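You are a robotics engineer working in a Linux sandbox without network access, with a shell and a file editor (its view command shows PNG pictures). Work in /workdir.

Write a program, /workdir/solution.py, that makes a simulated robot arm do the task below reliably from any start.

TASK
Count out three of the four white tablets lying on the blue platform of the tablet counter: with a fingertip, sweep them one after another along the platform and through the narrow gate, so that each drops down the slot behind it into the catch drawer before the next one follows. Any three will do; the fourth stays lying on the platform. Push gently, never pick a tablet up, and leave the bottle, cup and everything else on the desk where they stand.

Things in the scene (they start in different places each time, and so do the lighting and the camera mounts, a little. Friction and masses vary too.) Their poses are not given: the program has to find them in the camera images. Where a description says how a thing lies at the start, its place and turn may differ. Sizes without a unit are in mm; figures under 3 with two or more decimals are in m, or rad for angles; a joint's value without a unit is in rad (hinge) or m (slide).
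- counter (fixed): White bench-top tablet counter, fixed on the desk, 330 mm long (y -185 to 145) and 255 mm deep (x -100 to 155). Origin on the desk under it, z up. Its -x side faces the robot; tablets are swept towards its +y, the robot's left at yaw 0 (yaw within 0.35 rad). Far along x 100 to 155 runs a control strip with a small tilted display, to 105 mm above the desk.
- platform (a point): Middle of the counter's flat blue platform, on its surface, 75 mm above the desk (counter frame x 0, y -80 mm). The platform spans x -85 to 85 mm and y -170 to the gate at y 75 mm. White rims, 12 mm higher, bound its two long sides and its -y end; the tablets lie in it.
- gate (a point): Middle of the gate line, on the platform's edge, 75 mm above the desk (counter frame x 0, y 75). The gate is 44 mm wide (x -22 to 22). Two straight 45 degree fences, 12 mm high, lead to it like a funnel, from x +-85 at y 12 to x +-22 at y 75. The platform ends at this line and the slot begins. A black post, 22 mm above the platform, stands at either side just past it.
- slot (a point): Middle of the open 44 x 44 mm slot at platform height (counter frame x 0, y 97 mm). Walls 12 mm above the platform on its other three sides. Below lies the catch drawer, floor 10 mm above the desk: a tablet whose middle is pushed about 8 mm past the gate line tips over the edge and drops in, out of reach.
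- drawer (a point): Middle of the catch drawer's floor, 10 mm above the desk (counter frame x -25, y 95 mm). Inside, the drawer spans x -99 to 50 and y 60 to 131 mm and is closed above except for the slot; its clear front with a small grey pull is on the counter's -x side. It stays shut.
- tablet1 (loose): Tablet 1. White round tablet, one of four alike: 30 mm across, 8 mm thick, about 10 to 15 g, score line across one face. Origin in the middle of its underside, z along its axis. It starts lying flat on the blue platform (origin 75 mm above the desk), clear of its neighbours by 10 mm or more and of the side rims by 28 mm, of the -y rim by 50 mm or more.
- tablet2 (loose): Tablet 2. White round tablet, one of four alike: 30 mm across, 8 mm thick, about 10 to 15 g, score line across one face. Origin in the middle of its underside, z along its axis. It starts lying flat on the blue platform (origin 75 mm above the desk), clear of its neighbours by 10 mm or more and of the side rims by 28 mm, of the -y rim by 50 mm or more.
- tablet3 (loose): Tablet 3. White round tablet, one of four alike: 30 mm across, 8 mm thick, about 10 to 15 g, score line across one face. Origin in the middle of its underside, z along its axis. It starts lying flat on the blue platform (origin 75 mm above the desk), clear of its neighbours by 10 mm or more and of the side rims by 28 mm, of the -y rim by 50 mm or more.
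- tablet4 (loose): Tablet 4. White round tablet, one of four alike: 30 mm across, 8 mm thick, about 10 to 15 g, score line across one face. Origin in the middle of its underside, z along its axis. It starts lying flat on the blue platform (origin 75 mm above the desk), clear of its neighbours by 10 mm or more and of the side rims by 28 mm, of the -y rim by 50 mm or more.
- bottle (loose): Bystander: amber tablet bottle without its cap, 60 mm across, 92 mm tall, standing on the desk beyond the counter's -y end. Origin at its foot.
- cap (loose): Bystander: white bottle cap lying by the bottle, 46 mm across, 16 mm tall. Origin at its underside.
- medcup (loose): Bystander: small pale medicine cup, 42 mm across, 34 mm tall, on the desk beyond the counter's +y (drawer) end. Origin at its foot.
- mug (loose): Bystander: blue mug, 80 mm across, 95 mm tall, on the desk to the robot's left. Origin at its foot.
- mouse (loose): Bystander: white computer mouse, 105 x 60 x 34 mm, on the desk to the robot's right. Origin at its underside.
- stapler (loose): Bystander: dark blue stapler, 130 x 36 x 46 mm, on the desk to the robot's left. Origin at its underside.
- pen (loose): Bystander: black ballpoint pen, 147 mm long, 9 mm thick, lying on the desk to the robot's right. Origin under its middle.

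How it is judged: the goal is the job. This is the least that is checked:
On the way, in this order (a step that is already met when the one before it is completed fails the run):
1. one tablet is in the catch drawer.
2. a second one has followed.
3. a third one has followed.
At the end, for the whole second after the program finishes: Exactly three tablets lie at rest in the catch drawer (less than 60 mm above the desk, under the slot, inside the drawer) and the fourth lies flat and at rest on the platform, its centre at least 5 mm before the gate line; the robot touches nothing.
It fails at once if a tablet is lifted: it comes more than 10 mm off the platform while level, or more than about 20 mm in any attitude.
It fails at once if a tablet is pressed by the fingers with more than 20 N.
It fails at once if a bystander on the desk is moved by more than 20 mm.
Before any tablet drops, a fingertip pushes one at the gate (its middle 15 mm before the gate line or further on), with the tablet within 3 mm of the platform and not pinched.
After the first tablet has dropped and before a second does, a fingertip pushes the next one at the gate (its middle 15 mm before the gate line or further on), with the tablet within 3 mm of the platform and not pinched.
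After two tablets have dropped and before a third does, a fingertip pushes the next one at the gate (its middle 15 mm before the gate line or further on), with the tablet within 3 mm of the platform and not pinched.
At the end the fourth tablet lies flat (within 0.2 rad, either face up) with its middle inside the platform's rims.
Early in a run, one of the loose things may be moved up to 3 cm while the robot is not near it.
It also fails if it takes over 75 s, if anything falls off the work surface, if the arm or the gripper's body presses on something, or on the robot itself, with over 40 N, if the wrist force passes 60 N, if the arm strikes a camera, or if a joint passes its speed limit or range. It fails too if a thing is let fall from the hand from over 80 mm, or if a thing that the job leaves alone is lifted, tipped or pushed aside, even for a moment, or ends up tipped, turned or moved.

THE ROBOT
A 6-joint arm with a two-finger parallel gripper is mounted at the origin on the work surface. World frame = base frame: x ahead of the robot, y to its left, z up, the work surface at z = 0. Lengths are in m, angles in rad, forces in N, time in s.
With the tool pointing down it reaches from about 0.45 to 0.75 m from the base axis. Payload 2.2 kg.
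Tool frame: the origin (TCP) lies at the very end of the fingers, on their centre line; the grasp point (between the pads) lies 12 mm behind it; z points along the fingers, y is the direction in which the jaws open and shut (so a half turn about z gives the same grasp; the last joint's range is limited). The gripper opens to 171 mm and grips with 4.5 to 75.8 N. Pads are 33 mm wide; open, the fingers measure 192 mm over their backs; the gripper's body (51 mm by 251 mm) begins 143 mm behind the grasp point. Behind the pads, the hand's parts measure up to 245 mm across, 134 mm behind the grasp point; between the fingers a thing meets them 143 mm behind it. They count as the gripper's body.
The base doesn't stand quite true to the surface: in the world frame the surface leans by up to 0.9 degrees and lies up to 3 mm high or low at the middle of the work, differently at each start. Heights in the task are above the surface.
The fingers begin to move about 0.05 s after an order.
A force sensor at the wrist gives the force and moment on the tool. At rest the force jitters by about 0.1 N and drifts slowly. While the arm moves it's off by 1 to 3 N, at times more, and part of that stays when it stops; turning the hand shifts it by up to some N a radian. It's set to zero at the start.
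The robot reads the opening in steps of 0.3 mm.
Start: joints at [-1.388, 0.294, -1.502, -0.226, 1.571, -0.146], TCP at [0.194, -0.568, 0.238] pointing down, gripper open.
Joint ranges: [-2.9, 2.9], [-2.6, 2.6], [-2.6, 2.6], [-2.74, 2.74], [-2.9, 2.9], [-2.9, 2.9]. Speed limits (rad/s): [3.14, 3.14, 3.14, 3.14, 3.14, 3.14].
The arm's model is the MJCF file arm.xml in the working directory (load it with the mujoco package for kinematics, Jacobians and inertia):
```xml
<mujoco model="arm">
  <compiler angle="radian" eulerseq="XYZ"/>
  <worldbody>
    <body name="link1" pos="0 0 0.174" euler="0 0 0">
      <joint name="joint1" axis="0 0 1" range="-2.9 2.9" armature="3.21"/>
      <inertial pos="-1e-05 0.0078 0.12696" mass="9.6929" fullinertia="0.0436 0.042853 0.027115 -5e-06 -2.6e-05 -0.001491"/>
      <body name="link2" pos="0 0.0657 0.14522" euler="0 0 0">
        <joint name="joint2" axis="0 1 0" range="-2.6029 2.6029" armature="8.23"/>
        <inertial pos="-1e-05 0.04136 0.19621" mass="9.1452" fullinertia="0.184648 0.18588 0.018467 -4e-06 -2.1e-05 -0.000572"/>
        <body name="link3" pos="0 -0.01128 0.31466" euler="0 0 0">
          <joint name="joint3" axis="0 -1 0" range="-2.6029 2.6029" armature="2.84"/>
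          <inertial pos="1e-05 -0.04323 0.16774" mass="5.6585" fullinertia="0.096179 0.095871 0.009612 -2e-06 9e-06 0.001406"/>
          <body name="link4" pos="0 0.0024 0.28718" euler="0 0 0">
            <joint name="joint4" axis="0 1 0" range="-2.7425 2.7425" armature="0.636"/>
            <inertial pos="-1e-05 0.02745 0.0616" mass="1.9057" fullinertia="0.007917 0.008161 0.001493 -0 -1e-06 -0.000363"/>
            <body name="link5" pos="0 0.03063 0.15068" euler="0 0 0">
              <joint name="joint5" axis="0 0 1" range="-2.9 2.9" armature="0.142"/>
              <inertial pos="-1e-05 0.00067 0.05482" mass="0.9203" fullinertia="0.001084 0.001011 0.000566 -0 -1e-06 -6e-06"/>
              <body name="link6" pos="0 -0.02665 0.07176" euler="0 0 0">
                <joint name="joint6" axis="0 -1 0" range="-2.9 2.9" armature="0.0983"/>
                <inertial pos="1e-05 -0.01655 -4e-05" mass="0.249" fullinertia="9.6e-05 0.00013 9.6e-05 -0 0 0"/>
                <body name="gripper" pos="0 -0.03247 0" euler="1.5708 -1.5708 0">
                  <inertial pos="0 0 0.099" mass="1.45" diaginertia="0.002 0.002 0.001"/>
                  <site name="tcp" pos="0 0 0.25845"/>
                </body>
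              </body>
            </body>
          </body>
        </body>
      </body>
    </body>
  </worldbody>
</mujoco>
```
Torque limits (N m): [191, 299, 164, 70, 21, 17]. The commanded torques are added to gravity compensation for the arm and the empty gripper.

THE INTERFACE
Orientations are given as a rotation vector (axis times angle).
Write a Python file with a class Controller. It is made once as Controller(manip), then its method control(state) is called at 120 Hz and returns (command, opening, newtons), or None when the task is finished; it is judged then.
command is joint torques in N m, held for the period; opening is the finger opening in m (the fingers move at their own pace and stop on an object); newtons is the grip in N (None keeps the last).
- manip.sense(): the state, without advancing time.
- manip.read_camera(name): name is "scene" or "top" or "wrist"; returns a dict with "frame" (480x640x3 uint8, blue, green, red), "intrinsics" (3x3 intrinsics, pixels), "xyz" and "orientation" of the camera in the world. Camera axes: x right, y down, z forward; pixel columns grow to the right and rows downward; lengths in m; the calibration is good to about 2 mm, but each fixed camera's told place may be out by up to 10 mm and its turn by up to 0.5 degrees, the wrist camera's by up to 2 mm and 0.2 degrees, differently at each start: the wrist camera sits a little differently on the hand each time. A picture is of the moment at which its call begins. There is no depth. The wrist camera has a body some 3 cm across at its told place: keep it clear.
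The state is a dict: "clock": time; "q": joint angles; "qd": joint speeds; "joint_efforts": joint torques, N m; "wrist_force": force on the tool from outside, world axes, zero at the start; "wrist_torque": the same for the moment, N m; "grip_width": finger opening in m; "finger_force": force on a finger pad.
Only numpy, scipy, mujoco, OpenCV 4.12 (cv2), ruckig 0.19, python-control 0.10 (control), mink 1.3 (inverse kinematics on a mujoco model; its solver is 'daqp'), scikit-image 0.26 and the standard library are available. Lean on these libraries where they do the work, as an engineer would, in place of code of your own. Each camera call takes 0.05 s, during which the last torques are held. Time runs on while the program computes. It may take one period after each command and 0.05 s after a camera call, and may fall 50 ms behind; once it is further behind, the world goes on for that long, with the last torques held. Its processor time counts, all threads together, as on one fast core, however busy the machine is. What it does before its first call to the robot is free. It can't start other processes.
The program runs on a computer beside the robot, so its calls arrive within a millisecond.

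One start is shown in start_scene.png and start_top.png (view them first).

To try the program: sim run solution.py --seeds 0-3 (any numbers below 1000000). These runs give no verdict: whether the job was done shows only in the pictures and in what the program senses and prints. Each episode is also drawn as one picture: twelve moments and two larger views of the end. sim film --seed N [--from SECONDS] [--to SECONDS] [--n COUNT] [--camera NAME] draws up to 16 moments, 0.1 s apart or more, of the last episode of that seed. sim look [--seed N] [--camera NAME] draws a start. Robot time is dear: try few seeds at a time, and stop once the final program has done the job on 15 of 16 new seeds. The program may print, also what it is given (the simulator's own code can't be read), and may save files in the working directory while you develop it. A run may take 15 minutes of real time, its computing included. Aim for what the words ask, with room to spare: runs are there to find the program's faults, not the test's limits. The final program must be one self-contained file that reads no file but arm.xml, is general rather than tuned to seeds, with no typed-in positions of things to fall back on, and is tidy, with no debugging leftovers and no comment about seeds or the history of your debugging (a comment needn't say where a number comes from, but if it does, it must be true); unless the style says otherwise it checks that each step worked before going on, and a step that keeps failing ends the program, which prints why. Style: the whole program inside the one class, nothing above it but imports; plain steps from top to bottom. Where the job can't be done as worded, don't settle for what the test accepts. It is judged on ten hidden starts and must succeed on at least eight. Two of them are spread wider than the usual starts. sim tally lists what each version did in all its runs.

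View /workdir/start_scene.png

View /workdir/start_top.png

```bash
cd /workdir; ls -la; cat arm.xml; sim --help; nproc
```

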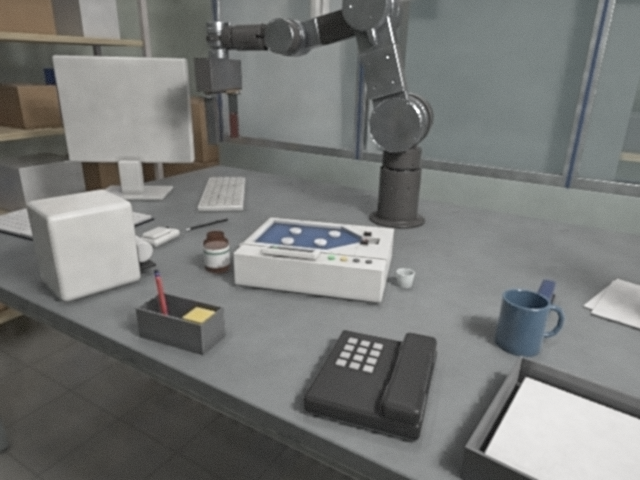

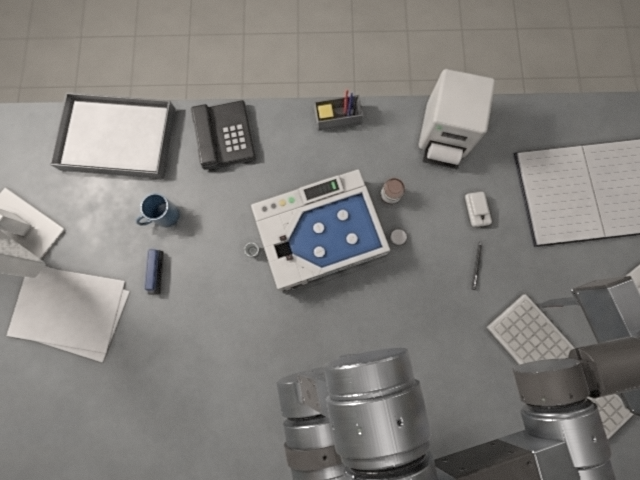

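```text
total 764
drwxr-xr-x  3 agent agent   4096 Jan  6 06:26 .
drwxr-xr-x 23 root  root    4096 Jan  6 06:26 ..
-rw-r--r--  1 agent agent   2104 Jan  1  1970 arm.xml
drwxr-xr-x  2 agent agent   4096 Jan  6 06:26 pics
-rw-r--r--  1 agent agent 390953 Jan  1  1970 start_scene.png
-rw-r--r--  1 agent agent 370294 Jan  1  1970 start_top.png
<mujoco model="arm">
  <compiler angle="radian" eulerseq="XYZ"/>
  <worldbody>
    <body name="link1" pos="0 0 0.174" euler="0 0 0">
      <joint name="joint1" axis="0 0 1" range="-2.9 2.9" armature="3.21"/>
      <inertial pos="-1e-05 0.0078 0.12696" mass="9.6929" fullinertia="0.0436 0.042853 0.027115 -5e-06 -2.6e-05 -0.001491"/>
      <body name="link2" pos="0 0.0657 0.14522" euler="0 0 0">
        <joint name="joint2" axis="0 1 0" range="-2.6029 2.6029" armature="8.23"/>
        <inertial pos="-1e-05 0.04136 0.19621" mass="9.1452" fullinertia="0.184648 0.18588 0.018467 -4e-06 -2.1e-05 -0.000572"/>
        <body name="link3" pos="0 -0.01128 0.31466" euler="0 0 0">
          <joint name="joint3" axis="0 -1 0" range="-2.6029 2.6029" armature="2.84"/>
          <inertial pos="1e-05 -0.04323 0.16774" mass="5.6585" fullinertia="0.096179 0.095871 0.009612 -2e-06 9e-06 0.001406"/>
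          <body name="link4" pos="0 0.0024 0.28718" euler="0 0 0">
            <joint name="joint4" axis="0 1 0" range="-2.7425 2.7425" armature="0.636"/>
            <inertial pos="-1e-05 0.02745 0.0616" mass="1.9057" fullinertia="0.007917 0.008161 0.001493 -0 -1e-06 -0.000363"/>
            <body name="link5" pos="0 0.03063 0.15068" euler="0 0 0">
              <joint name="joint5" axis="0 0 1" range="-2.9 2.9" armature="0.142"/>
              <inertial pos="-1e-05 0.00067 0.05482" mass="0.9203" fullinertia="0.001084 0.001011 0.000566 -0 -1e-06 -6e-06"/>
              <body name="link6" pos="0 -0.02665 0.07176" euler="0 0 0">
                <joint name="joint6" axis="0 -1 0" range="-2.9 2.9" armature="0.0983"/>
                <inertial pos="1e-05 -0.01655 -4e-05" mass="0.249" fullinertia="9.6e-05 0.00013 9.6e-05 -0 0 0"/>
                <body name="gripper" pos="0 -0.03247 0" euler="1.5708 -1.5708 0">
                  <inertial pos="0 0 0.099" mass="1.45" diaginertia="0.002 0.002 0.001"/>
                  <site name="tcp" pos="0 0 0.25845"/>
                </body>
              </body>
            </body>
          </body>
        </body>
      </body>
    </body>
  </worldbody>
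</mujoco>usage: sim [-h] {run,look,film,tally} ...

positional arguments:
  {run,look,film,tally}

options:
  -h, --help            show this help message and exit
4
```

```bash
cd /workdir; sim run --help; sim look --help; sim film --help; sim look --seed 1 --camera wrist; sim look --seed 1 --camera top; sim look --seed 2 --camera top; ls pics; python -c "import cv2,sys;print(sys.version)"
```

```text
usage: sim run [-h] [--seeds SEEDS] [--film] program

positional arguments:
  program

options:
  -h, --help     show this help message and exit
  --seeds SEEDS
  --film
usage: sim look [-h] [--seed SEED] [--camera CAMERA]

options:
  -h, --help       show this help message and exit
  --seed SEED
  --camera CAMERA
usage: sim film [-h] [--seed SEED] [--from START] [--to STOP] [--n N]
                [--camera CAMERA]

options:
  -h, --help       show this help message and exit
  --seed SEED
  --from START
  --to STOP
  --n N
  --camera CAMERA
picture: /workdir/pics/look_1.png
picture: /workdir/pics/look_2.png
picture: /workdir/pics/look_3.png
look_1.png
look_2.png
look_3.png
3.13.15 (main, Aug  5 2026, 12:25:43) [GCC 15.3.0]
```

View /workdir/pics/look_1.png

View /workdir/pics/look_2.png

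View /workdir/pics/look_3.png

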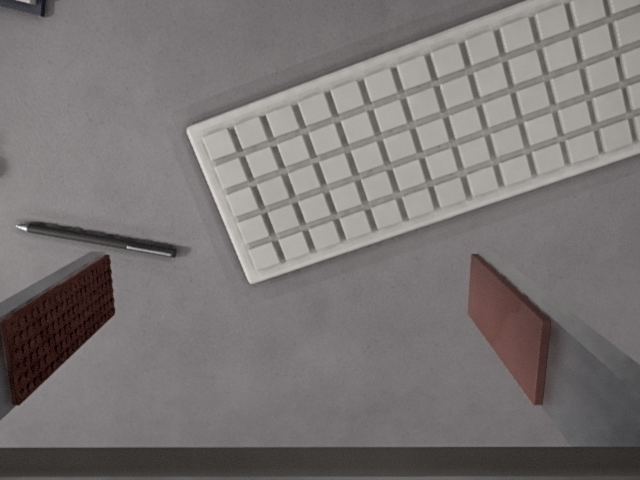

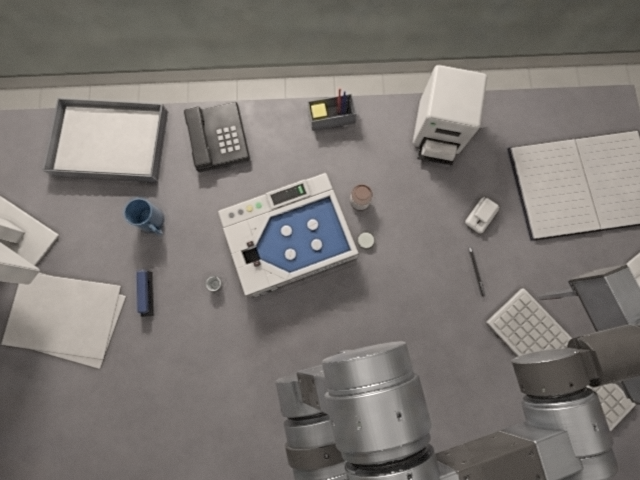

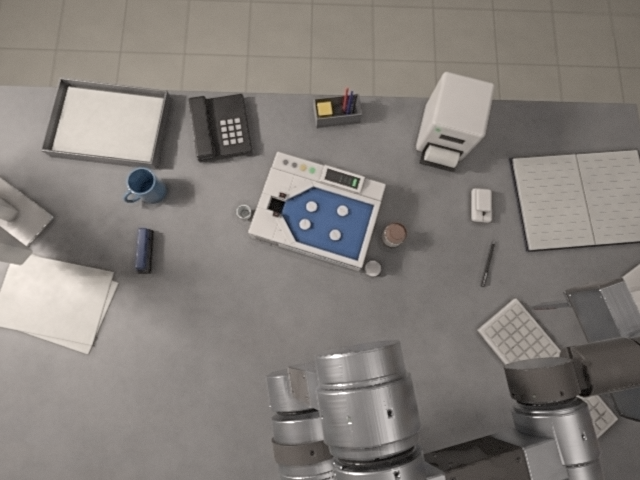

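```bash
mkdir -p /workdir/dev && cd /workdir && cat > dev/probe0.py <<'E'
import numpy as np, cv2, mujoco, pickle
from scipy.spatial.transform import Rotation as R
class Controller:
    def __init__(s, manip):
        s.manip=manip; s.m=mujoco.MjModel.from_xml_path('arm.xml'); s.d=mujoco.MjData(s.m); s.g=s.run(); s.log=[]; s.shots=[]
        s.I=np.zeros(6); s.open=0.0
    def fk(s,q):
        s.d.qpos[:]=q; mujoco.mj_kinematics(s.m,s.d); mujoco.mj_comPos(s.m,s.d)
        return s.d.site_xpos[0].copy(), s.d.site_xmat[0].reshape(3,3).copy()
    def ik(s,p,Rm,q):
        q=q.copy()
        for i in range(50):
            p0,R0=s.fk(q); e=np.r_[p-p0,R.from_matrix(Rm@R0.T).as_rotvec()]
            if np.abs(e).max()<1e-7: break
            J=np.zeros((6,6)); mujoco.mj_jacSite(s.m,s.d,J[:3],J[3:],0)
            dq=np.linalg.solve(J.T@J+1e-6*np.eye(6),J.T@e); q+=dq*min(1,0.3/np.abs(dq).max())
        return q
    def tau(s,q,qd,qdd):
        st=s.st; s.d.qpos[:]=st['q']; s.d.qvel[:]=st['qd']; mujoco.mj_forward(s.m,s.d)
        M=np.zeros((6,6)); mujoco.mj_fullM(s.m,s.d,M) if False else None
        e=q-st['q']; w=30
        s.I+=e/120
        a=qdd+w*w*e+2*0.9*w*(qd-st['qd'])+w**3*0.15*s.I
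        t=np.zeros(6); mujoco.mj_mulM(s.m,s.d,t,a)
        s.log.append(np.r_[st['clock'],q,st['q'],st['qd'],t,st['wrist_force'],st['grip_width']])
        return t
    def move(s,q1,T):
        q0=s.q.copy(); t0=s.st['clock']
        while True:
            u=min(1,(s.st['clock']-t0)/T); d=q1-q0
            yield s.tau(q0+d*(10*u**3-15*u**4+6*u**5), d*(30*u**2-60*u**3+30*u**4)/T, d*(60*u-180*u**2+120*u**3)/T/T)
            if u>=1: break
        s.q=q1
    def shot(s,n):
        c=s.manip.read_camera(n); c['q']=np.array(s.st['q']); c['name']=n; s.shots.append(c)
        cv2.imwrite(f'dev/p{len(s.shots)}_{n}.png',c['frame'])
        p,Rm=s.fk(s.st['q']); Rc=R.from_rotvec(c['orientation']).as_matrix()
        print(n,c['intrinsics'],c['xyz'],Rc,'tool',Rm.T@(c['xyz']-p),Rm.T@Rc,sep='\n')
    def run(s):
        s.q=np.array(s.st['q']); print(s.st, s.fk(s.q))
        yield from s.move(s.q,0.1)
        for n in ('top','scene','wrist'):
            s.shot(n); yield from s.move(s.q,0.1)
        p,R0=s.fk(s.q)
        q=s.ik(p+[0,0,0.06],R0,s.q); yield from s.move(q,0.8)
        for yaw,pos in ((0,[0.58,-0.05,0.28]),(0,[0.58,-0.05,0.18]),(np.pi/2,[0.58,-0.05,0.2])):
            q=s.q.copy()
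            if s.q[0]<-1: q[0]=-0.2
            Rq=s.fk(q)[1]; print(Rq)
            if s.q[0]<-1: y0=np.round(np.arctan2(Rq[1,0],Rq[0,0])/(np.pi/2))*np.pi/2
            Rm=R.from_euler('z',y0+yaw).as_matrix()@np.diag([1,-1,-1.])
            q=s.ik(np.array(pos),Rm,q); print(y0,q)
            yield from s.move(q,2); yield from s.move(q,0.5)
            for n in ('wrist','scene'):
                s.shot(n); yield from s.move(s.q,0.2)
        print(s.st)
        pickle.dump((s.shots,np.array(s.log)),open('dev/p.pkl','wb'))
    def control(s,st):
        s.st=st
        t=next(s.g,None)
        return None if t is None else (t,s.open,20)
E
sim run dev/probe0.py --seeds 1
```

```text
seed 1: ran (11.37 s)
  peaks (forces smoothed over 0.04 s; joint_speed as a share of its limit): {'wrist_N': 2.94, 'joint_speed': 0.47}
  printed:
    {'clock': 0.0, 'q': array([-1.38843516,  0.3023886 , -1.51287976, -0.21982535,  1.5707473 ,
           -0.14629895]), 'qd': array([-3.16235878e-04,  3.29763579e-04, -1.45458832e-03, -7.78111949e-05,
            1.82166859e-03,  1.40665725e-03]), 'joint_efforts': array([ 5.22923741e-01, -4.41892365e+01,  2.85972554e+01, -6.73555947e+00,
            2.87044330e-02,  3.27556211e-03]), 'wrist_force': array([0., 0., 0.]), 'wrist_torque': array([0.0131508 , 0.00876669, 0.00495536]), 'finger_force': 0.0, 'grip_width': 0.171359} (array([ 0.1924198 , -0.56130467,  0.22713759]), array([[ 0.32271715, -0.94648469, -0.00451402],
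           [-0.9461812 , -0.32272922,  0.02422784],
           [-0.02438808, -0.00354766, -0.99969627]]))
    top
    [[413.43907969   0.         320.09332292]
     [  0.         413.43907969 237.27817297]
     [  0.           0.           1.        ]]
    [0.24189937 0.00224691 1.21593446]
    [[-0.04161099 -0.98090218  0.18999853]
     [-0.99908985  0.04263539  0.00130543]
     [-0.00938116 -0.18977128 -0.98178351]]
    tool
    [-0.54101753 -0.23215996 -0.97513129]
    [[ 0.93212999 -0.35235783  0.08353226]
     [ 0.36184753  0.91530914 -0.17684894]
     [-0.01414373  0.19507214  0.98068691]]
    scene
    [[467.50931987   0.         321.66027466]
     [  0.         467.50931987 239.34899262]
     [  0.           0.           1.        ]]
    [1.39500205 0.50761666 0.45793664]
    [[-0.47789236  0.30408231 -0.8241073 ]
     [ 0.87831328  0.17992606 -0.4429361 ]
     [ 0.01358935 -0.93550017 -0.35306482]]
    tool
    [-0.62897581 -1.48402044 -0.21038229]
    [[-0.98559773 -0.04952836  0.16169121]
     [ 0.16883277 -0.34260624  0.92418421]
     [ 0.00962309  0.93817264  0.34603395]]
    wrist
    [[516.27933181   0.         324.6272724 ]
     [  0.         516.27933181 231.20121916]
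     [  0.           0.           1.        ]]
    [ 0.20583315 -0.64675442  0.46296823]
    [[-0.94634053 -0.31403463 -0.07630101]
     [-0.32315382  0.91709169  0.23348326]
     [-0.00334681  0.24561164 -0.96936253]]
    tool
    [ 0.07941734  0.01403694 -0.23771097]
    [[ 4.51201164e-04 -9.74995015e-01 -2.22226274e-01]
     [ 9.99999887e-01  4.07308619e-04  2.43343145e-04]
     [-1.46743677e-04 -2.22226359e-01  9.74995089e-01]]
    [[ 0.99826359 -0.05372122 -0.02416249]
     [-0.05361918 -0.99854967  0.00485166]
     [-0.02438808 -0.00354766 -0.99969627]]
    -0.0 [-0.23678341  0.2158533  -1.45612607 -0.1011839   1.57079276 -0.23678709]
    wrist
    [[516.27933181   0.         324.6272724 ]
     [  0.         516.27933181 231.20121916]
     [  0.           0.           1.        ]]
    [ 0.65940197 -0.06395425  0.51772496]
    [[ 6.42115443e-04 -9.74977341e-01 -2.22303336e-01]
     [-9.99999585e-01 -4.82408439e-04 -7.72718407e-04]
     [ 6.46141932e-04  2.22303739e-01 -9.74977246e-01]]
    tool
    [ 0.07941765  0.0140352  -0.23771633]
    [[ 4.54653859e-04 -9.74996810e-01 -2.22218393e-01]
     [ 9.99999885e-01  4.09805001e-04  2.47932845e-04]
     [-1.50667524e-04 -2.22218480e-01  9.74996884e-01]]
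    scene
    [[467.50931987   0.         321.66027466]
     [  0.         467.50931987 239.34899262]
     [  0.           0.           1.        ]]
    [1.39500205 0.50761666 0.45793664]
    [[-0.47789236  0.30408231 -0.8241073 ]
     [ 0.87831328  0.17992606 -0.4429361 ]
     [ 0.01358935 -0.93550017 -0.35306482]]
    tool
    [ 0.81513473 -0.55741986 -0.1782876 ]
    [[-0.47772295  0.30420913 -0.82415872]
     [-0.87839939 -0.18032751  0.44260197]
     [-0.01397493  0.93538163  0.35336371]]
    [[ 1.00000000e+00  2.74269496e-12  4.68186601e-11]
     [ 2.74269496e-12 -1.00000000e+00 -1.08372200e-11]
     [ 4.68186601e-11  1.08372200e-11 -1.00000000e+00]]
    -0.0 [-0.23678341  0.30075458 -1.70952155 -0.43948067  1.57079276 -0.23678709]
    wrist
    [[516.27933181   0.         324.6272724 ]
     [  0.         516.27933181 231.20121916]
     [  0.           0.           1.        ]]
    [ 0.6594115  -0.06405095  0.41766807]
    [[ 4.36203761e-04 -9.74991651e-01 -2.22241062e-01]
     [-9.99999900e-01 -4.02390977e-04 -1.97424696e-04]
     [ 1.03059633e-04  2.22241126e-01 -9.74991729e-01]]
    tool
    [ 0.07941691  0.01403937 -0.23771475]
    [[ 4.47054547e-04 -9.74995876e-01 -2.22222504e-01]
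     [ 9.99999888e-01  4.02047194e-04  2.47770322e-04]
     [-1.52231108e-04 -2.22222590e-01  9.74995947e-01]]
    scene
    [[467.50931987   0.         321.66027466]
     [  0.         467.50931987 239.34899262]
     [  0.           0.           1.        ]]
    [1.39500205 0.50761666 0.45793664]
    [[-0.47789236  0.30408231 -0.8241073 ]
     [ 0.87831328  0.17992606 -0.4429361 ]
     [ 0.01358935 -0.93550017 -0.35306482]]
    tool
    [ 0.81499949 -0.5576419  -0.27796918]
    [[-0.47790355  0.30409854 -0.82409482]
     [-0.87830802 -0.17988287  0.44296407]
     [-0.01353581  0.9355032   0.35305885]]
    [[ 1.00000000e+00  3.44169138e-15  2.85949042e-12]
     [ 3.44169138e-15 -1.00000000e+00 -2.62012634e-13]
     [ 2.85949042e-12  2.62012634e-13 -1.00000000e+00]]
    -0.0 [-0.23678387  0.27548507 -1.66754309 -0.37223541  1.57079719 -1.80758387]
    wrist
    [[516.27933181   0.         324.6272724 ]
     [  0.         516.27933181 231.20121916]
     [  0.           0.           1.        ]]
    [0.5940209  0.02941227 0.43774427]
    [[ 9.99999760e-01  6.12352284e-04  3.23961301e-04]
     [ 6.69026879e-04 -9.75002729e-01 -2.22191880e-01]
     [ 1.79803447e-04  2.22192044e-01 -9.75002904e-01]]
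    tool
    [ 0.07941743  0.01403585 -0.23771186]
    [[ 4.55454201e-04 -9.74996740e-01 -2.22218697e-01]
     [ 9.99999886e-01  4.12077089e-04  2.41565320e-04]
     [-1.43954166e-04 -2.22218782e-01  9.74996816e-01]]
    scene
    [[467.50931987   0.         321.66027466]
     [  0.         467.50931987 239.34899262]
     [  0.           0.           1.        ]]
    [1.39500205 0.50761666 0.45793664]
    [[-0.47789236  0.30408231 -0.8241073 ]
     [ 0.87831328  0.17992606 -0.4429361 ]
     [ 0.01358935 -0.93550017 -0.35306482]]
    tool
    [ 0.55745118  0.81512172 -0.25787857]
    [[ 0.87841684  0.17983325 -0.44276841]
     [-0.47770241  0.30410019 -0.82421082]
     [-0.01357455  0.9355122   0.35303351]]
    {'clock': 10.075, 'q': array([-0.23679883,  0.27546332, -1.66750028, -0.3721747 ,  1.57083747,
           -1.80782199]), 'qd': array([ 0.00012156, -0.00043199,  0.00030326, -0.00037568, -0.0007716 ,
            0.00055785]), 'joint_efforts': array([  1.27546029, -42.50913469,  28.81098028,  -5.95778625,
             0.14751633,  -0.08042752]), 'wrist_force': array([-0.63212019,  1.2111626 ,  0.29447576]), 'wrist_torque': array([0.03261328, 0.004531  , 0.01855498]), 'finger_force': 0.0, 'grip_width': 0.000349}
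seed 1 drawn, picture: /workdir/pics/film_1_1.png
1 run
```

```bash
cd /workdir; python -c "
import cv2,numpy as np,pickle
a=[cv2.imread(f'dev/p{i}_{n}.png') for i,n in ((4,'wrist'),(6,'wrist'),(8,'wrist'),(7,'scene'))]
cv2.imwrite('dev/m.png',np.vstack([np.hstack(a[:2]),np.hstack(a[2:])]))
s,l=pickle.load(open('dev/p.pkl','rb'))
np.set_printoptions(precision=2,suppress=True,linewidth=200)
for r in l[::15]: print(round(r[0],2),(r[1:7]-r[7:13])*1e3,r[13:19],r[19:25],r[25:28])
"; python -c "import matplotlib"
```

View /workdir/dev/m.png

View /workdir/pics/film_1_1.png

```text
0.0 [0. 0. 0. 0. 0. 0.] [-0.  0. -0. -0.  0.  0.] [ 0.08 -0.3   0.34 -0.03 -0.02 -0.01] [0. 0. 0.]
0.18 [ 0.01  0.07 -0.09  0.07  0.01  0.  ] [-0. -0. -0.  0.  0.  0.] [ 0.15  1.91 -0.77  0.19  0.01 -0.  ] [-0.04  0.04  0.2 ]
0.4 [ 0.01  0.08 -0.12  0.1   0.01  0.  ] [ 0. -0.  0.  0.  0. -0.] [-0.02  2.81 -1.29  0.3   0.    0.01] [0.   0.   0.27]
0.52 [-0.   -0.27  0.78  0.9   0.01 -0.  ] [-0.   -0.01  0.05  0.05  0.    0.  ] [ 0.4  -7.06  7.62  1.72  0.01 -0.  ] [-0.07  0.22 -0.23]
0.65 [ 0.03 -0.14  0.3   1.22  0.03  0.  ] [-0.   -0.04  0.25  0.28  0.    0.  ] [ 0.77 -6.1   7.72  1.89  0.02 -0.  ] [ 0.03  0.08 -0.77]
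0.78 [ 0.04 -0.38  0.52  0.43  0.02  0.  ] [-0.   -0.06  0.39  0.45 -0.   -0.  ] [ 0.67 -8.38  6.37  1.06  0.03  0.  ] [-0.    0.29 -1.64]
0.9 [-0.02  0.35 -0.39  0.68  0.01 -0.  ] [ 0.   -0.06  0.39  0.46 -0.    0.  ] [ 0.08  0.13 -0.81  1.06  0.01 -0.01] [0.03 0.05 1.33]
1.02 [ 0.02 -0.17  0.24 -0.03  0.03 -0.  ] [-0.   -0.04  0.26  0.3  -0.    0.  ] [ 0.85  0.2  -3.37  0.18  0.04 -0.01] [-0.31 -0.09  0.69]
1.15 [-0.02 -0.17  0.19 -0.1   0.    0.  ] [ 0.   -0.01  0.07  0.08 -0.    0.  ] [-0.11 -1.91 -2.02  0.24  0.02 -0.  ] [-0.08 -0.04  0.72]
1.27 [ 0.02 -0.03  0.02 -0.27  0.01 -0.  ] [ 0.   -0.    0.01  0.    0.    0.  ] [ 2.15 -2.12  1.44  0.77  0.06 -0.  ] [0.08 0.18 0.5 ]
1.4 [ 0.44 -0.19 -0.37 -0.68  0.39 -0.35] [ 0.09 -0.   -0.   -0.   -0.   -0.  ] [ 6.92 -6.53 -0.4   0.18  0.29 -0.08] [-0.92 -0.31 -0.04]
1.52 [ 0.16  0.17 -1.44 -1.74  0.52 -1.4 ] [ 0.25 -0.01 -0.03 -0.01 -0.   -0.02] [ 9.74 -3.09 -3.97 -0.86  0.42 -0.2 ] [-1.44 -0.65  1.05]
1.65 [ 0.02 -0.13 -0.55 -1.67  0.24 -0.9 ] [ 0.44 -0.03 -0.05 -0.04  0.   -0.04] [10.68 -5.54 -2.37 -1.01  0.39 -0.19] [-2.04  0.15 -0.25]
1.78 [-0.11 -0.08 -0.27 -0.71  0.01 -0.41] [ 0.64 -0.03 -0.07 -0.05  0.   -0.05] [10.61 -6.61 -2.35 -0.9   0.39 -0.18] [-1.88 -0.68  0.18]
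1.9 [-0.13  0.15 -0.4  -0.13 -0.1  -0.18] [ 0.83 -0.04 -0.09 -0.06  0.   -0.07] [ 8.7  -4.63 -3.07 -0.7   0.33 -0.18] [-0.4  -0.72  1.76]
2.02 [ 0.02 -0.28  0.16 -0.27 -0.21 -0.06] [ 0.97 -0.05 -0.1  -0.07  0.   -0.08] [ 7.16 -6.21 -2.34 -0.89  0.25 -0.17] [-0.47 -1.28 -0.65]
2.15 [-0.02  0.12 -0.26  0.19 -0.42 -0.06] [ 1.05 -0.05 -0.11 -0.08 -0.   -0.08] [ 4.92 -5.81 -2.87 -0.62  0.13 -0.18] [1.11 0.67 0.31]
2.28 [-0.04 -0.03 -0.   -0.05 -0.6  -0.01] [ 1.08 -0.06 -0.11 -0.08 -0.   -0.08] [ 1.33 -5.07 -2.76 -0.7  -0.04 -0.17] [2.68 0.3  1.14]
2.4 [ 0.08 -0.11  0.12 -0.08 -0.75 -0.02] [ 1.03 -0.05 -0.11 -0.08  0.   -0.08] [-0.55 -5.63 -1.53 -0.83 -0.19 -0.16] [ 1.88 -0.38  1.36]
2.52 [ 0.03  0.22 -0.2   0.14 -0.9   0.01] [ 0.92 -0.05 -0.1  -0.07 -0.   -0.07] [-3.13 -2.02 -2.69 -0.5  -0.33 -0.15] [0.97 2.29 1.83]
2.65 [ 0.1  -0.16  0.25 -0.24 -0.7   0.02] [ 0.76 -0.04 -0.08 -0.06 -0.   -0.06] [-5.15 -3.81 -1.65 -0.91 -0.41 -0.14] [1.54 2.15 0.64]
2.78 [ 0.07  0.14 -0.08  0.05 -0.27  0.01] [ 0.57 -0.03 -0.06 -0.04 -0.   -0.04] [-5.91 -2.26 -1.91 -0.67 -0.4  -0.16] [0.52 2.16 1.54]
2.9 [ 0.07  0.04 -0.01 -0.03 -0.04  0.01] [ 0.36 -0.02 -0.04 -0.03 -0.   -0.03] [-6.33 -3.17 -1.89 -0.77 -0.42 -0.15] [0.2  2.45 0.44]
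3.02 [ 0.09 -0.11  0.18 -0.14  0.08  0.02] [ 0.17 -0.01 -0.02 -0.01  0.   -0.01] [-4.84 -3.25 -1.63 -0.91 -0.37 -0.15] [0.48 1.65 0.04]
3.15 [ 0.06  0.15 -0.16  0.1   0.25  0.02] [ 0.04  0.   -0.01 -0.    0.   -0.  ] [-1.76 -3.59 -2.16 -0.76 -0.25 -0.16] [0.45 1.58 0.79]
3.28 [ 0.11 -0.07  0.17 -0.07  0.55  0.01] [ 0. -0. -0. -0.  0.  0.] [ 1.98 -3.41 -1.53 -0.89 -0.05 -0.16] [0.35 0.58 0.09]
3.4 [-0.18  0.07  0.08  0.03  0.5   0.02] [ 0. -0. -0. -0. -0.  0.] [ 1.13 -2.19 -1.9  -0.76 -0.03 -0.16] [0.22 0.69 0.42]
3.52 [-0.2   0.08  0.05  0.07  0.48  0.02] [ 0.  0. -0. -0.  0. -0.] [ 0.69 -2.9  -1.56 -0.8  -0.01 -0.16] [0.2  0.82 0.45]
3.65 [-0.18  0.04  0.11  0.02  0.49  0.02] [-0. -0. -0. -0.  0. -0.] [ 0.84 -2.64 -1.43 -0.82  0.04 -0.15] [0.25 0.85 0.19]
3.82 [-0.17  0.06  0.09  0.03  0.49  0.02] [ 0. -0.  0.  0. -0.  0.] [ 0.09 -1.72 -1.6  -0.85  0.08 -0.16] [0.29 0.86 0.19]
3.95 [-0.18  0.06  0.08  0.04  0.5   0.01] [-0.  0.  0.  0.  0. -0.] [-0.01 -2.64 -1.34 -0.85  0.1  -0.15] [0.29 0.82 0.25]
4.12 [-0.18  0.06  0.08  0.04  0.5   0.02] [ 0.  0.  0.  0. -0.  0.] [-0.74 -2.1  -1.29 -0.79  0.14 -0.16] [0.18 0.82 0.23]
4.25 [-0.18  0.08  0.02 -0.05  0.5   0.02] [ 0.  0.  0.  0.  0. -0.] [-1.46  0.09 -2.74 -0.97  0.15 -0.15] [0.23 0.84 0.23]
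4.38 [-0.18  0.53 -0.13 -0.26  0.49  0.02] [-0.    0.01 -0.03 -0.04  0.    0.  ] [-1.68  6.58 -3.39 -0.92  0.18 -0.16] [0.23 0.91 0.74]
4.5 [-0.1   0.2   0.05 -0.27  0.36  0.02] [ 0.    0.02 -0.06 -0.09  0.   -0.  ] [-1.87  6.65 -4.03 -0.99  0.2  -0.15] [0.25 0.9  0.63]
4.62 [-0.06  0.2  -0.09 -0.07  0.15  0.01] [ 0.    0.04 -0.11 -0.14 -0.   -0.  ] [-1.79  4.53 -3.57 -1.19  0.21 -0.15] [0.61 0.71 0.87]
4.75 [-0.01  0.04  0.01 -0.11  0.07  0.02] [ 0.    0.05 -0.15 -0.2   0.   -0.  ] [-1.71  5.97 -4.07 -1.15  0.19 -0.15] [0.42 0.93 0.74]
4.88 [ 0.01 -0.03  0.04 -0.11 -0.02  0.01] [ 0.    0.07 -0.19 -0.26  0.    0.  ] [-1.64  4.1  -2.97 -1.23  0.18 -0.15] [0.47 0.82 0.7 ]
5.0 [ 0.02  0.05 -0.12 -0.02 -0.02  0.01] [-0.    0.07 -0.22 -0.3  -0.   -0.  ] [-1.15  5.74 -3.4  -0.88  0.21 -0.15] [-0.03  0.46  1.02]
5.12 [ 0.04 -0.06  0.07 -0.11 -0.02  0.02] [ 0.    0.08 -0.23 -0.31  0.    0.  ] [-1.37  3.92 -2.58 -1.03  0.17 -0.15] [0.45 0.59 0.52]
5.25 [ 0.03  0.01 -0.06  0.02 -0.04  0.02] [ 0.    0.08 -0.24 -0.31 -0.   -0.  ] [-1.52  2.73 -1.77 -1.    0.19 -0.14] [ 0.31  1.12 -0.22]
5.38 [ 0.03  0.1  -0.07 -0.   -0.03  0.02] [-0.    0.07 -0.22 -0.3   0.   -0.  ] [-1.15  4.53 -2.42 -0.73  0.19 -0.15] [ 0.15  0.66 -0.12]
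5.5 [ 0.04 -0.01  0.1  -0.08 -0.03  0.02] [ 0.    0.06 -0.19 -0.26 -0.    0.  ] [-1.52  2.98 -1.14 -0.79  0.19 -0.15] [0.15 0.54 0.06]
5.62 [ 0.03  0.05 -0.08  0.06 -0.04  0.02] [-0.    0.05 -0.16 -0.21  0.    0.  ] [-0.69  2.2  -1.3  -0.71  0.2  -0.15] [0.02 1.01 0.34]
5.75 [ 0.04  0.03  0.01  0.06 -0.04  0.01] [-0.    0.04 -0.11 -0.15  0.   -0.  ] [-0.78  2.76 -0.91 -0.68  0.19 -0.15] [0.27 1.28 0.08]
5.88 [ 0.03 -0.07  0.06 -0.   -0.05  0.02] [-0.    0.02 -0.07 -0.09 -0.   -0.  ] [-0.49  2.39 -0.9  -0.64  0.21 -0.14] [ 0.13  0.74 -0.  ]
6.0 [ 0.03  0.1  -0.07  0.12 -0.05  0.01] [ 0.    0.01 -0.03 -0.04  0.   -0.  ] [-0.89  3.78 -1.39 -0.61  0.18 -0.14] [-0.11  0.61  0.51]
6.12 [ 0.04 -0.    0.06  0.01 -0.04  0.01] [-0.  0. -0. -0. -0.  0.] [-0.51  2.95 -1.94 -0.88  0.2  -0.15] [0.26 0.88 0.22]
6.25 [ 0.03 -0.01  0.09  0.08 -0.04  0.02] [ 0.  0.  0.  0. -0. -0.] [-0.63  4.2  -2.46 -0.76  0.19 -0.14] [0.17 0.95 0.45]
6.38 [ 0.03 -0.01  0.04  0.13 -0.04  0.01] [-0. -0.  0. -0.  0.  0.] [-0.21  4.99 -2.44 -0.65  0.18 -0.15] [0.09 0.9  0.49]
6.5 [ 0.03 -0.06  0.1   0.08 -0.04  0.01] [-0.  0. -0.  0.  0. -0.] [-0.38  2.95 -1.34 -0.86  0.18 -0.14] [0.14 0.8  0.32]
6.62 [ 0.03 -0.04  0.08  0.1  -0.04  0.02] [-0. -0. -0. -0.  0. -0.] [-0.    3.24 -1.5  -0.73  0.17 -0.14] [0.24 0.96 0.4 ]
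6.8 [ 0.03 -0.04  0.08  0.1  -0.04  0.02] [-0.  0.  0. -0. -0. -0.] [-0.22  2.35 -1.48 -0.73  0.18 -0.14] [0.17 0.88 0.25]
6.92 [ 0.03 -0.05  0.08  0.1  -0.04  0.02] [-0.  0. -0. -0. -0.  0.] [ 0.13  1.79 -1.1  -0.73  0.2  -0.15] [0.21 0.89 0.39]
7.1 [ 0.03 -0.04  0.08  0.1  -0.04  0.02] [-0. -0. -0. -0. -0. -0.] [-0.04  3.01 -0.98 -0.63  0.18 -0.14] [0.22 0.82 0.34]
7.22 [ 0.03 -0.06  0.12  0.16 -0.04 -0.24] [ 0.   -0.   -0.    0.   -0.   -0.04] [-0.37  1.11  0.05 -0.68  0.18 -0.27] [0.2  0.76 0.3 ]
7.35 [ 0.03 -0.32  0.53  0.81 -0.04 -0.27] [-0.   -0.    0.    0.   -0.   -0.22] [ 0.26 -3.47  2.13 -0.04  0.18 -0.37] [-0.1   0.64  0.46]
7.48 [ 0.05 -0.35  0.58  2.09 -0.03 -0.29] [-0.   -0.01  0.01  0.02  0.   -0.47] [ 0.79 -4.27  2.43  1.03  0.16 -0.43] [0.26 0.8  0.85]
7.6 [ 0.03 -0.29  0.47  1.16 -0.04 -0.3 ] [-0.   -0.01  0.02  0.04  0.   -0.75] [ 0.57 -4.9   2.93  0.81  0.17 -0.46] [ 0.12  0.94 -0.1 ]
7.72 [ 0.02  0.01  0.04  0.7  -0.04 -0.33] [ 0.   -0.01  0.03  0.05 -0.   -1.02] [ 0.21 -4.39  1.99  1.01  0.17 -0.47] [0.36 0.75 0.71]
7.85 [ 0.03 -0.06  0.09  0.23 -0.04 -0.34] [ 0.   -0.02  0.03  0.06  0.   -1.24] [ 0.23 -4.96  2.46  0.83  0.14 -0.44] [-0.47  1.51  0.1 ]
7.98 [ 0.03 -0.07  0.06  0.05 -0.04 -0.27] [-0.   -0.02  0.04  0.06  0.   -1.39] [ 0.76 -5.07  2.28  0.88  0.15 -0.4 ] [0.14 1.38 0.52]
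8.1 [ 0.02  0.05 -0.04  0.13 -0.04 -0.2 ] [ 0.   -0.02  0.04  0.06  0.   -1.46] [ 0.62 -2.84  1.97  0.91  0.15 -0.33] [-0.51  1.35  0.67]
8.22 [ 0.03 -0.01  0.06 -0.03 -0.03 -0.12] [-0.   -0.02  0.04  0.06  0.   -1.44] [ 0.85 -3.81  2.3   0.81  0.15 -0.26] [-0.47  1.47 -0.08]
8.35 [ 0.03  0.02  0.03 -0.04 -0.04 -0.02] [-0.   -0.02  0.03  0.06  0.   -1.33] [ 0.91 -3.79  2.55  0.75  0.16 -0.18] [-0.72  1.36  0.17]
8.48 [ 0.03  0.03 -0.08  0.07 -0.04  0.11] [-0.   -0.02  0.03  0.05  0.   -1.14] [ 1.09 -4.03  2.61  0.8   0.15 -0.12] [-0.18  1.41 -0.12]
8.6 [ 0.03 -0.05  0.1  -0.07 -0.03  0.23] [-0.   -0.01  0.03  0.04  0.   -0.9 ] [ 1.33 -3.9   2.19  0.77  0.16 -0.04] [-0.82  1.87 -0.23]
8.72 [ 0.03  0.01 -0.03  0.03 -0.04  0.29] [ 0.   -0.01  0.02  0.03 -0.   -0.62] [ 0.79 -3.28  1.83  0.93  0.17 -0.  ] [-0.5   1.22  0.18]
8.85 [ 0.02  0.04 -0.02  0.02 -0.03  0.34] [-0.   -0.    0.01  0.02 -0.   -0.35] [ 1.41 -4.42  2.25  0.79  0.17  0.  ] [-0.54  1.01  0.47]
8.98 [ 0.03 -0.03  0.04 -0.06 -0.03  0.33] [-0.   -0.    0.    0.01 -0.   -0.12] [ 1.25 -3.92  2.12  0.78  0.16 -0.04] [-0.87  1.17  0.02]
9.1 [ 0.02  0.03 -0.04 -0.01 -0.04  0.24] [ 0.    0.    0.   -0.   -0.   -0.01] [ 1.09 -4.41  1.59  0.91  0.15 -0.14] [-0.67  1.19  0.22]
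9.22 [ 0.03  0.03 -0.05 -0.02 -0.03  0.24] [-0.  0. -0.  0.  0.  0.] [ 1.5  -4.09  2.48  0.75  0.15 -0.16] [-0.49  1.24  0.33]
9.35 [ 0.03  0.01 -0.03 -0.06 -0.04  0.24] [-0.  0.  0.  0.  0. -0.] [ 1.42 -3.88  1.76  0.76  0.15 -0.14] [-0.66  1.19  0.22]
9.48 [ 0.02  0.03 -0.05 -0.05 -0.04  0.24] [-0.  0. -0. -0. -0.  0.] [ 1.4  -3.35  2.02  0.84  0.15 -0.13] [-0.64  1.23  0.33]
9.6 [ 0.02  0.02 -0.05 -0.05 -0.03  0.24] [ 0.  0. -0. -0.  0. -0.] [ 1.3  -3.59  1.75  0.81  0.13 -0.11] [-0.55  1.24  0.31]
9.78 [ 0.02  0.02 -0.05 -0.06 -0.04  0.23] [ 0. -0.  0. -0. -0. -0.] [ 1.35 -2.56  1.39  0.84  0.14 -0.1 ] [-0.65  1.28  0.31]
9.95 [ 0.02  0.02 -0.05 -0.06 -0.04  0.23] [ 0. -0.  0. -0.  0. -0.] [ 1.26 -2.73  1.41  0.81  0.13 -0.09] [-0.7   1.25  0.28]
```

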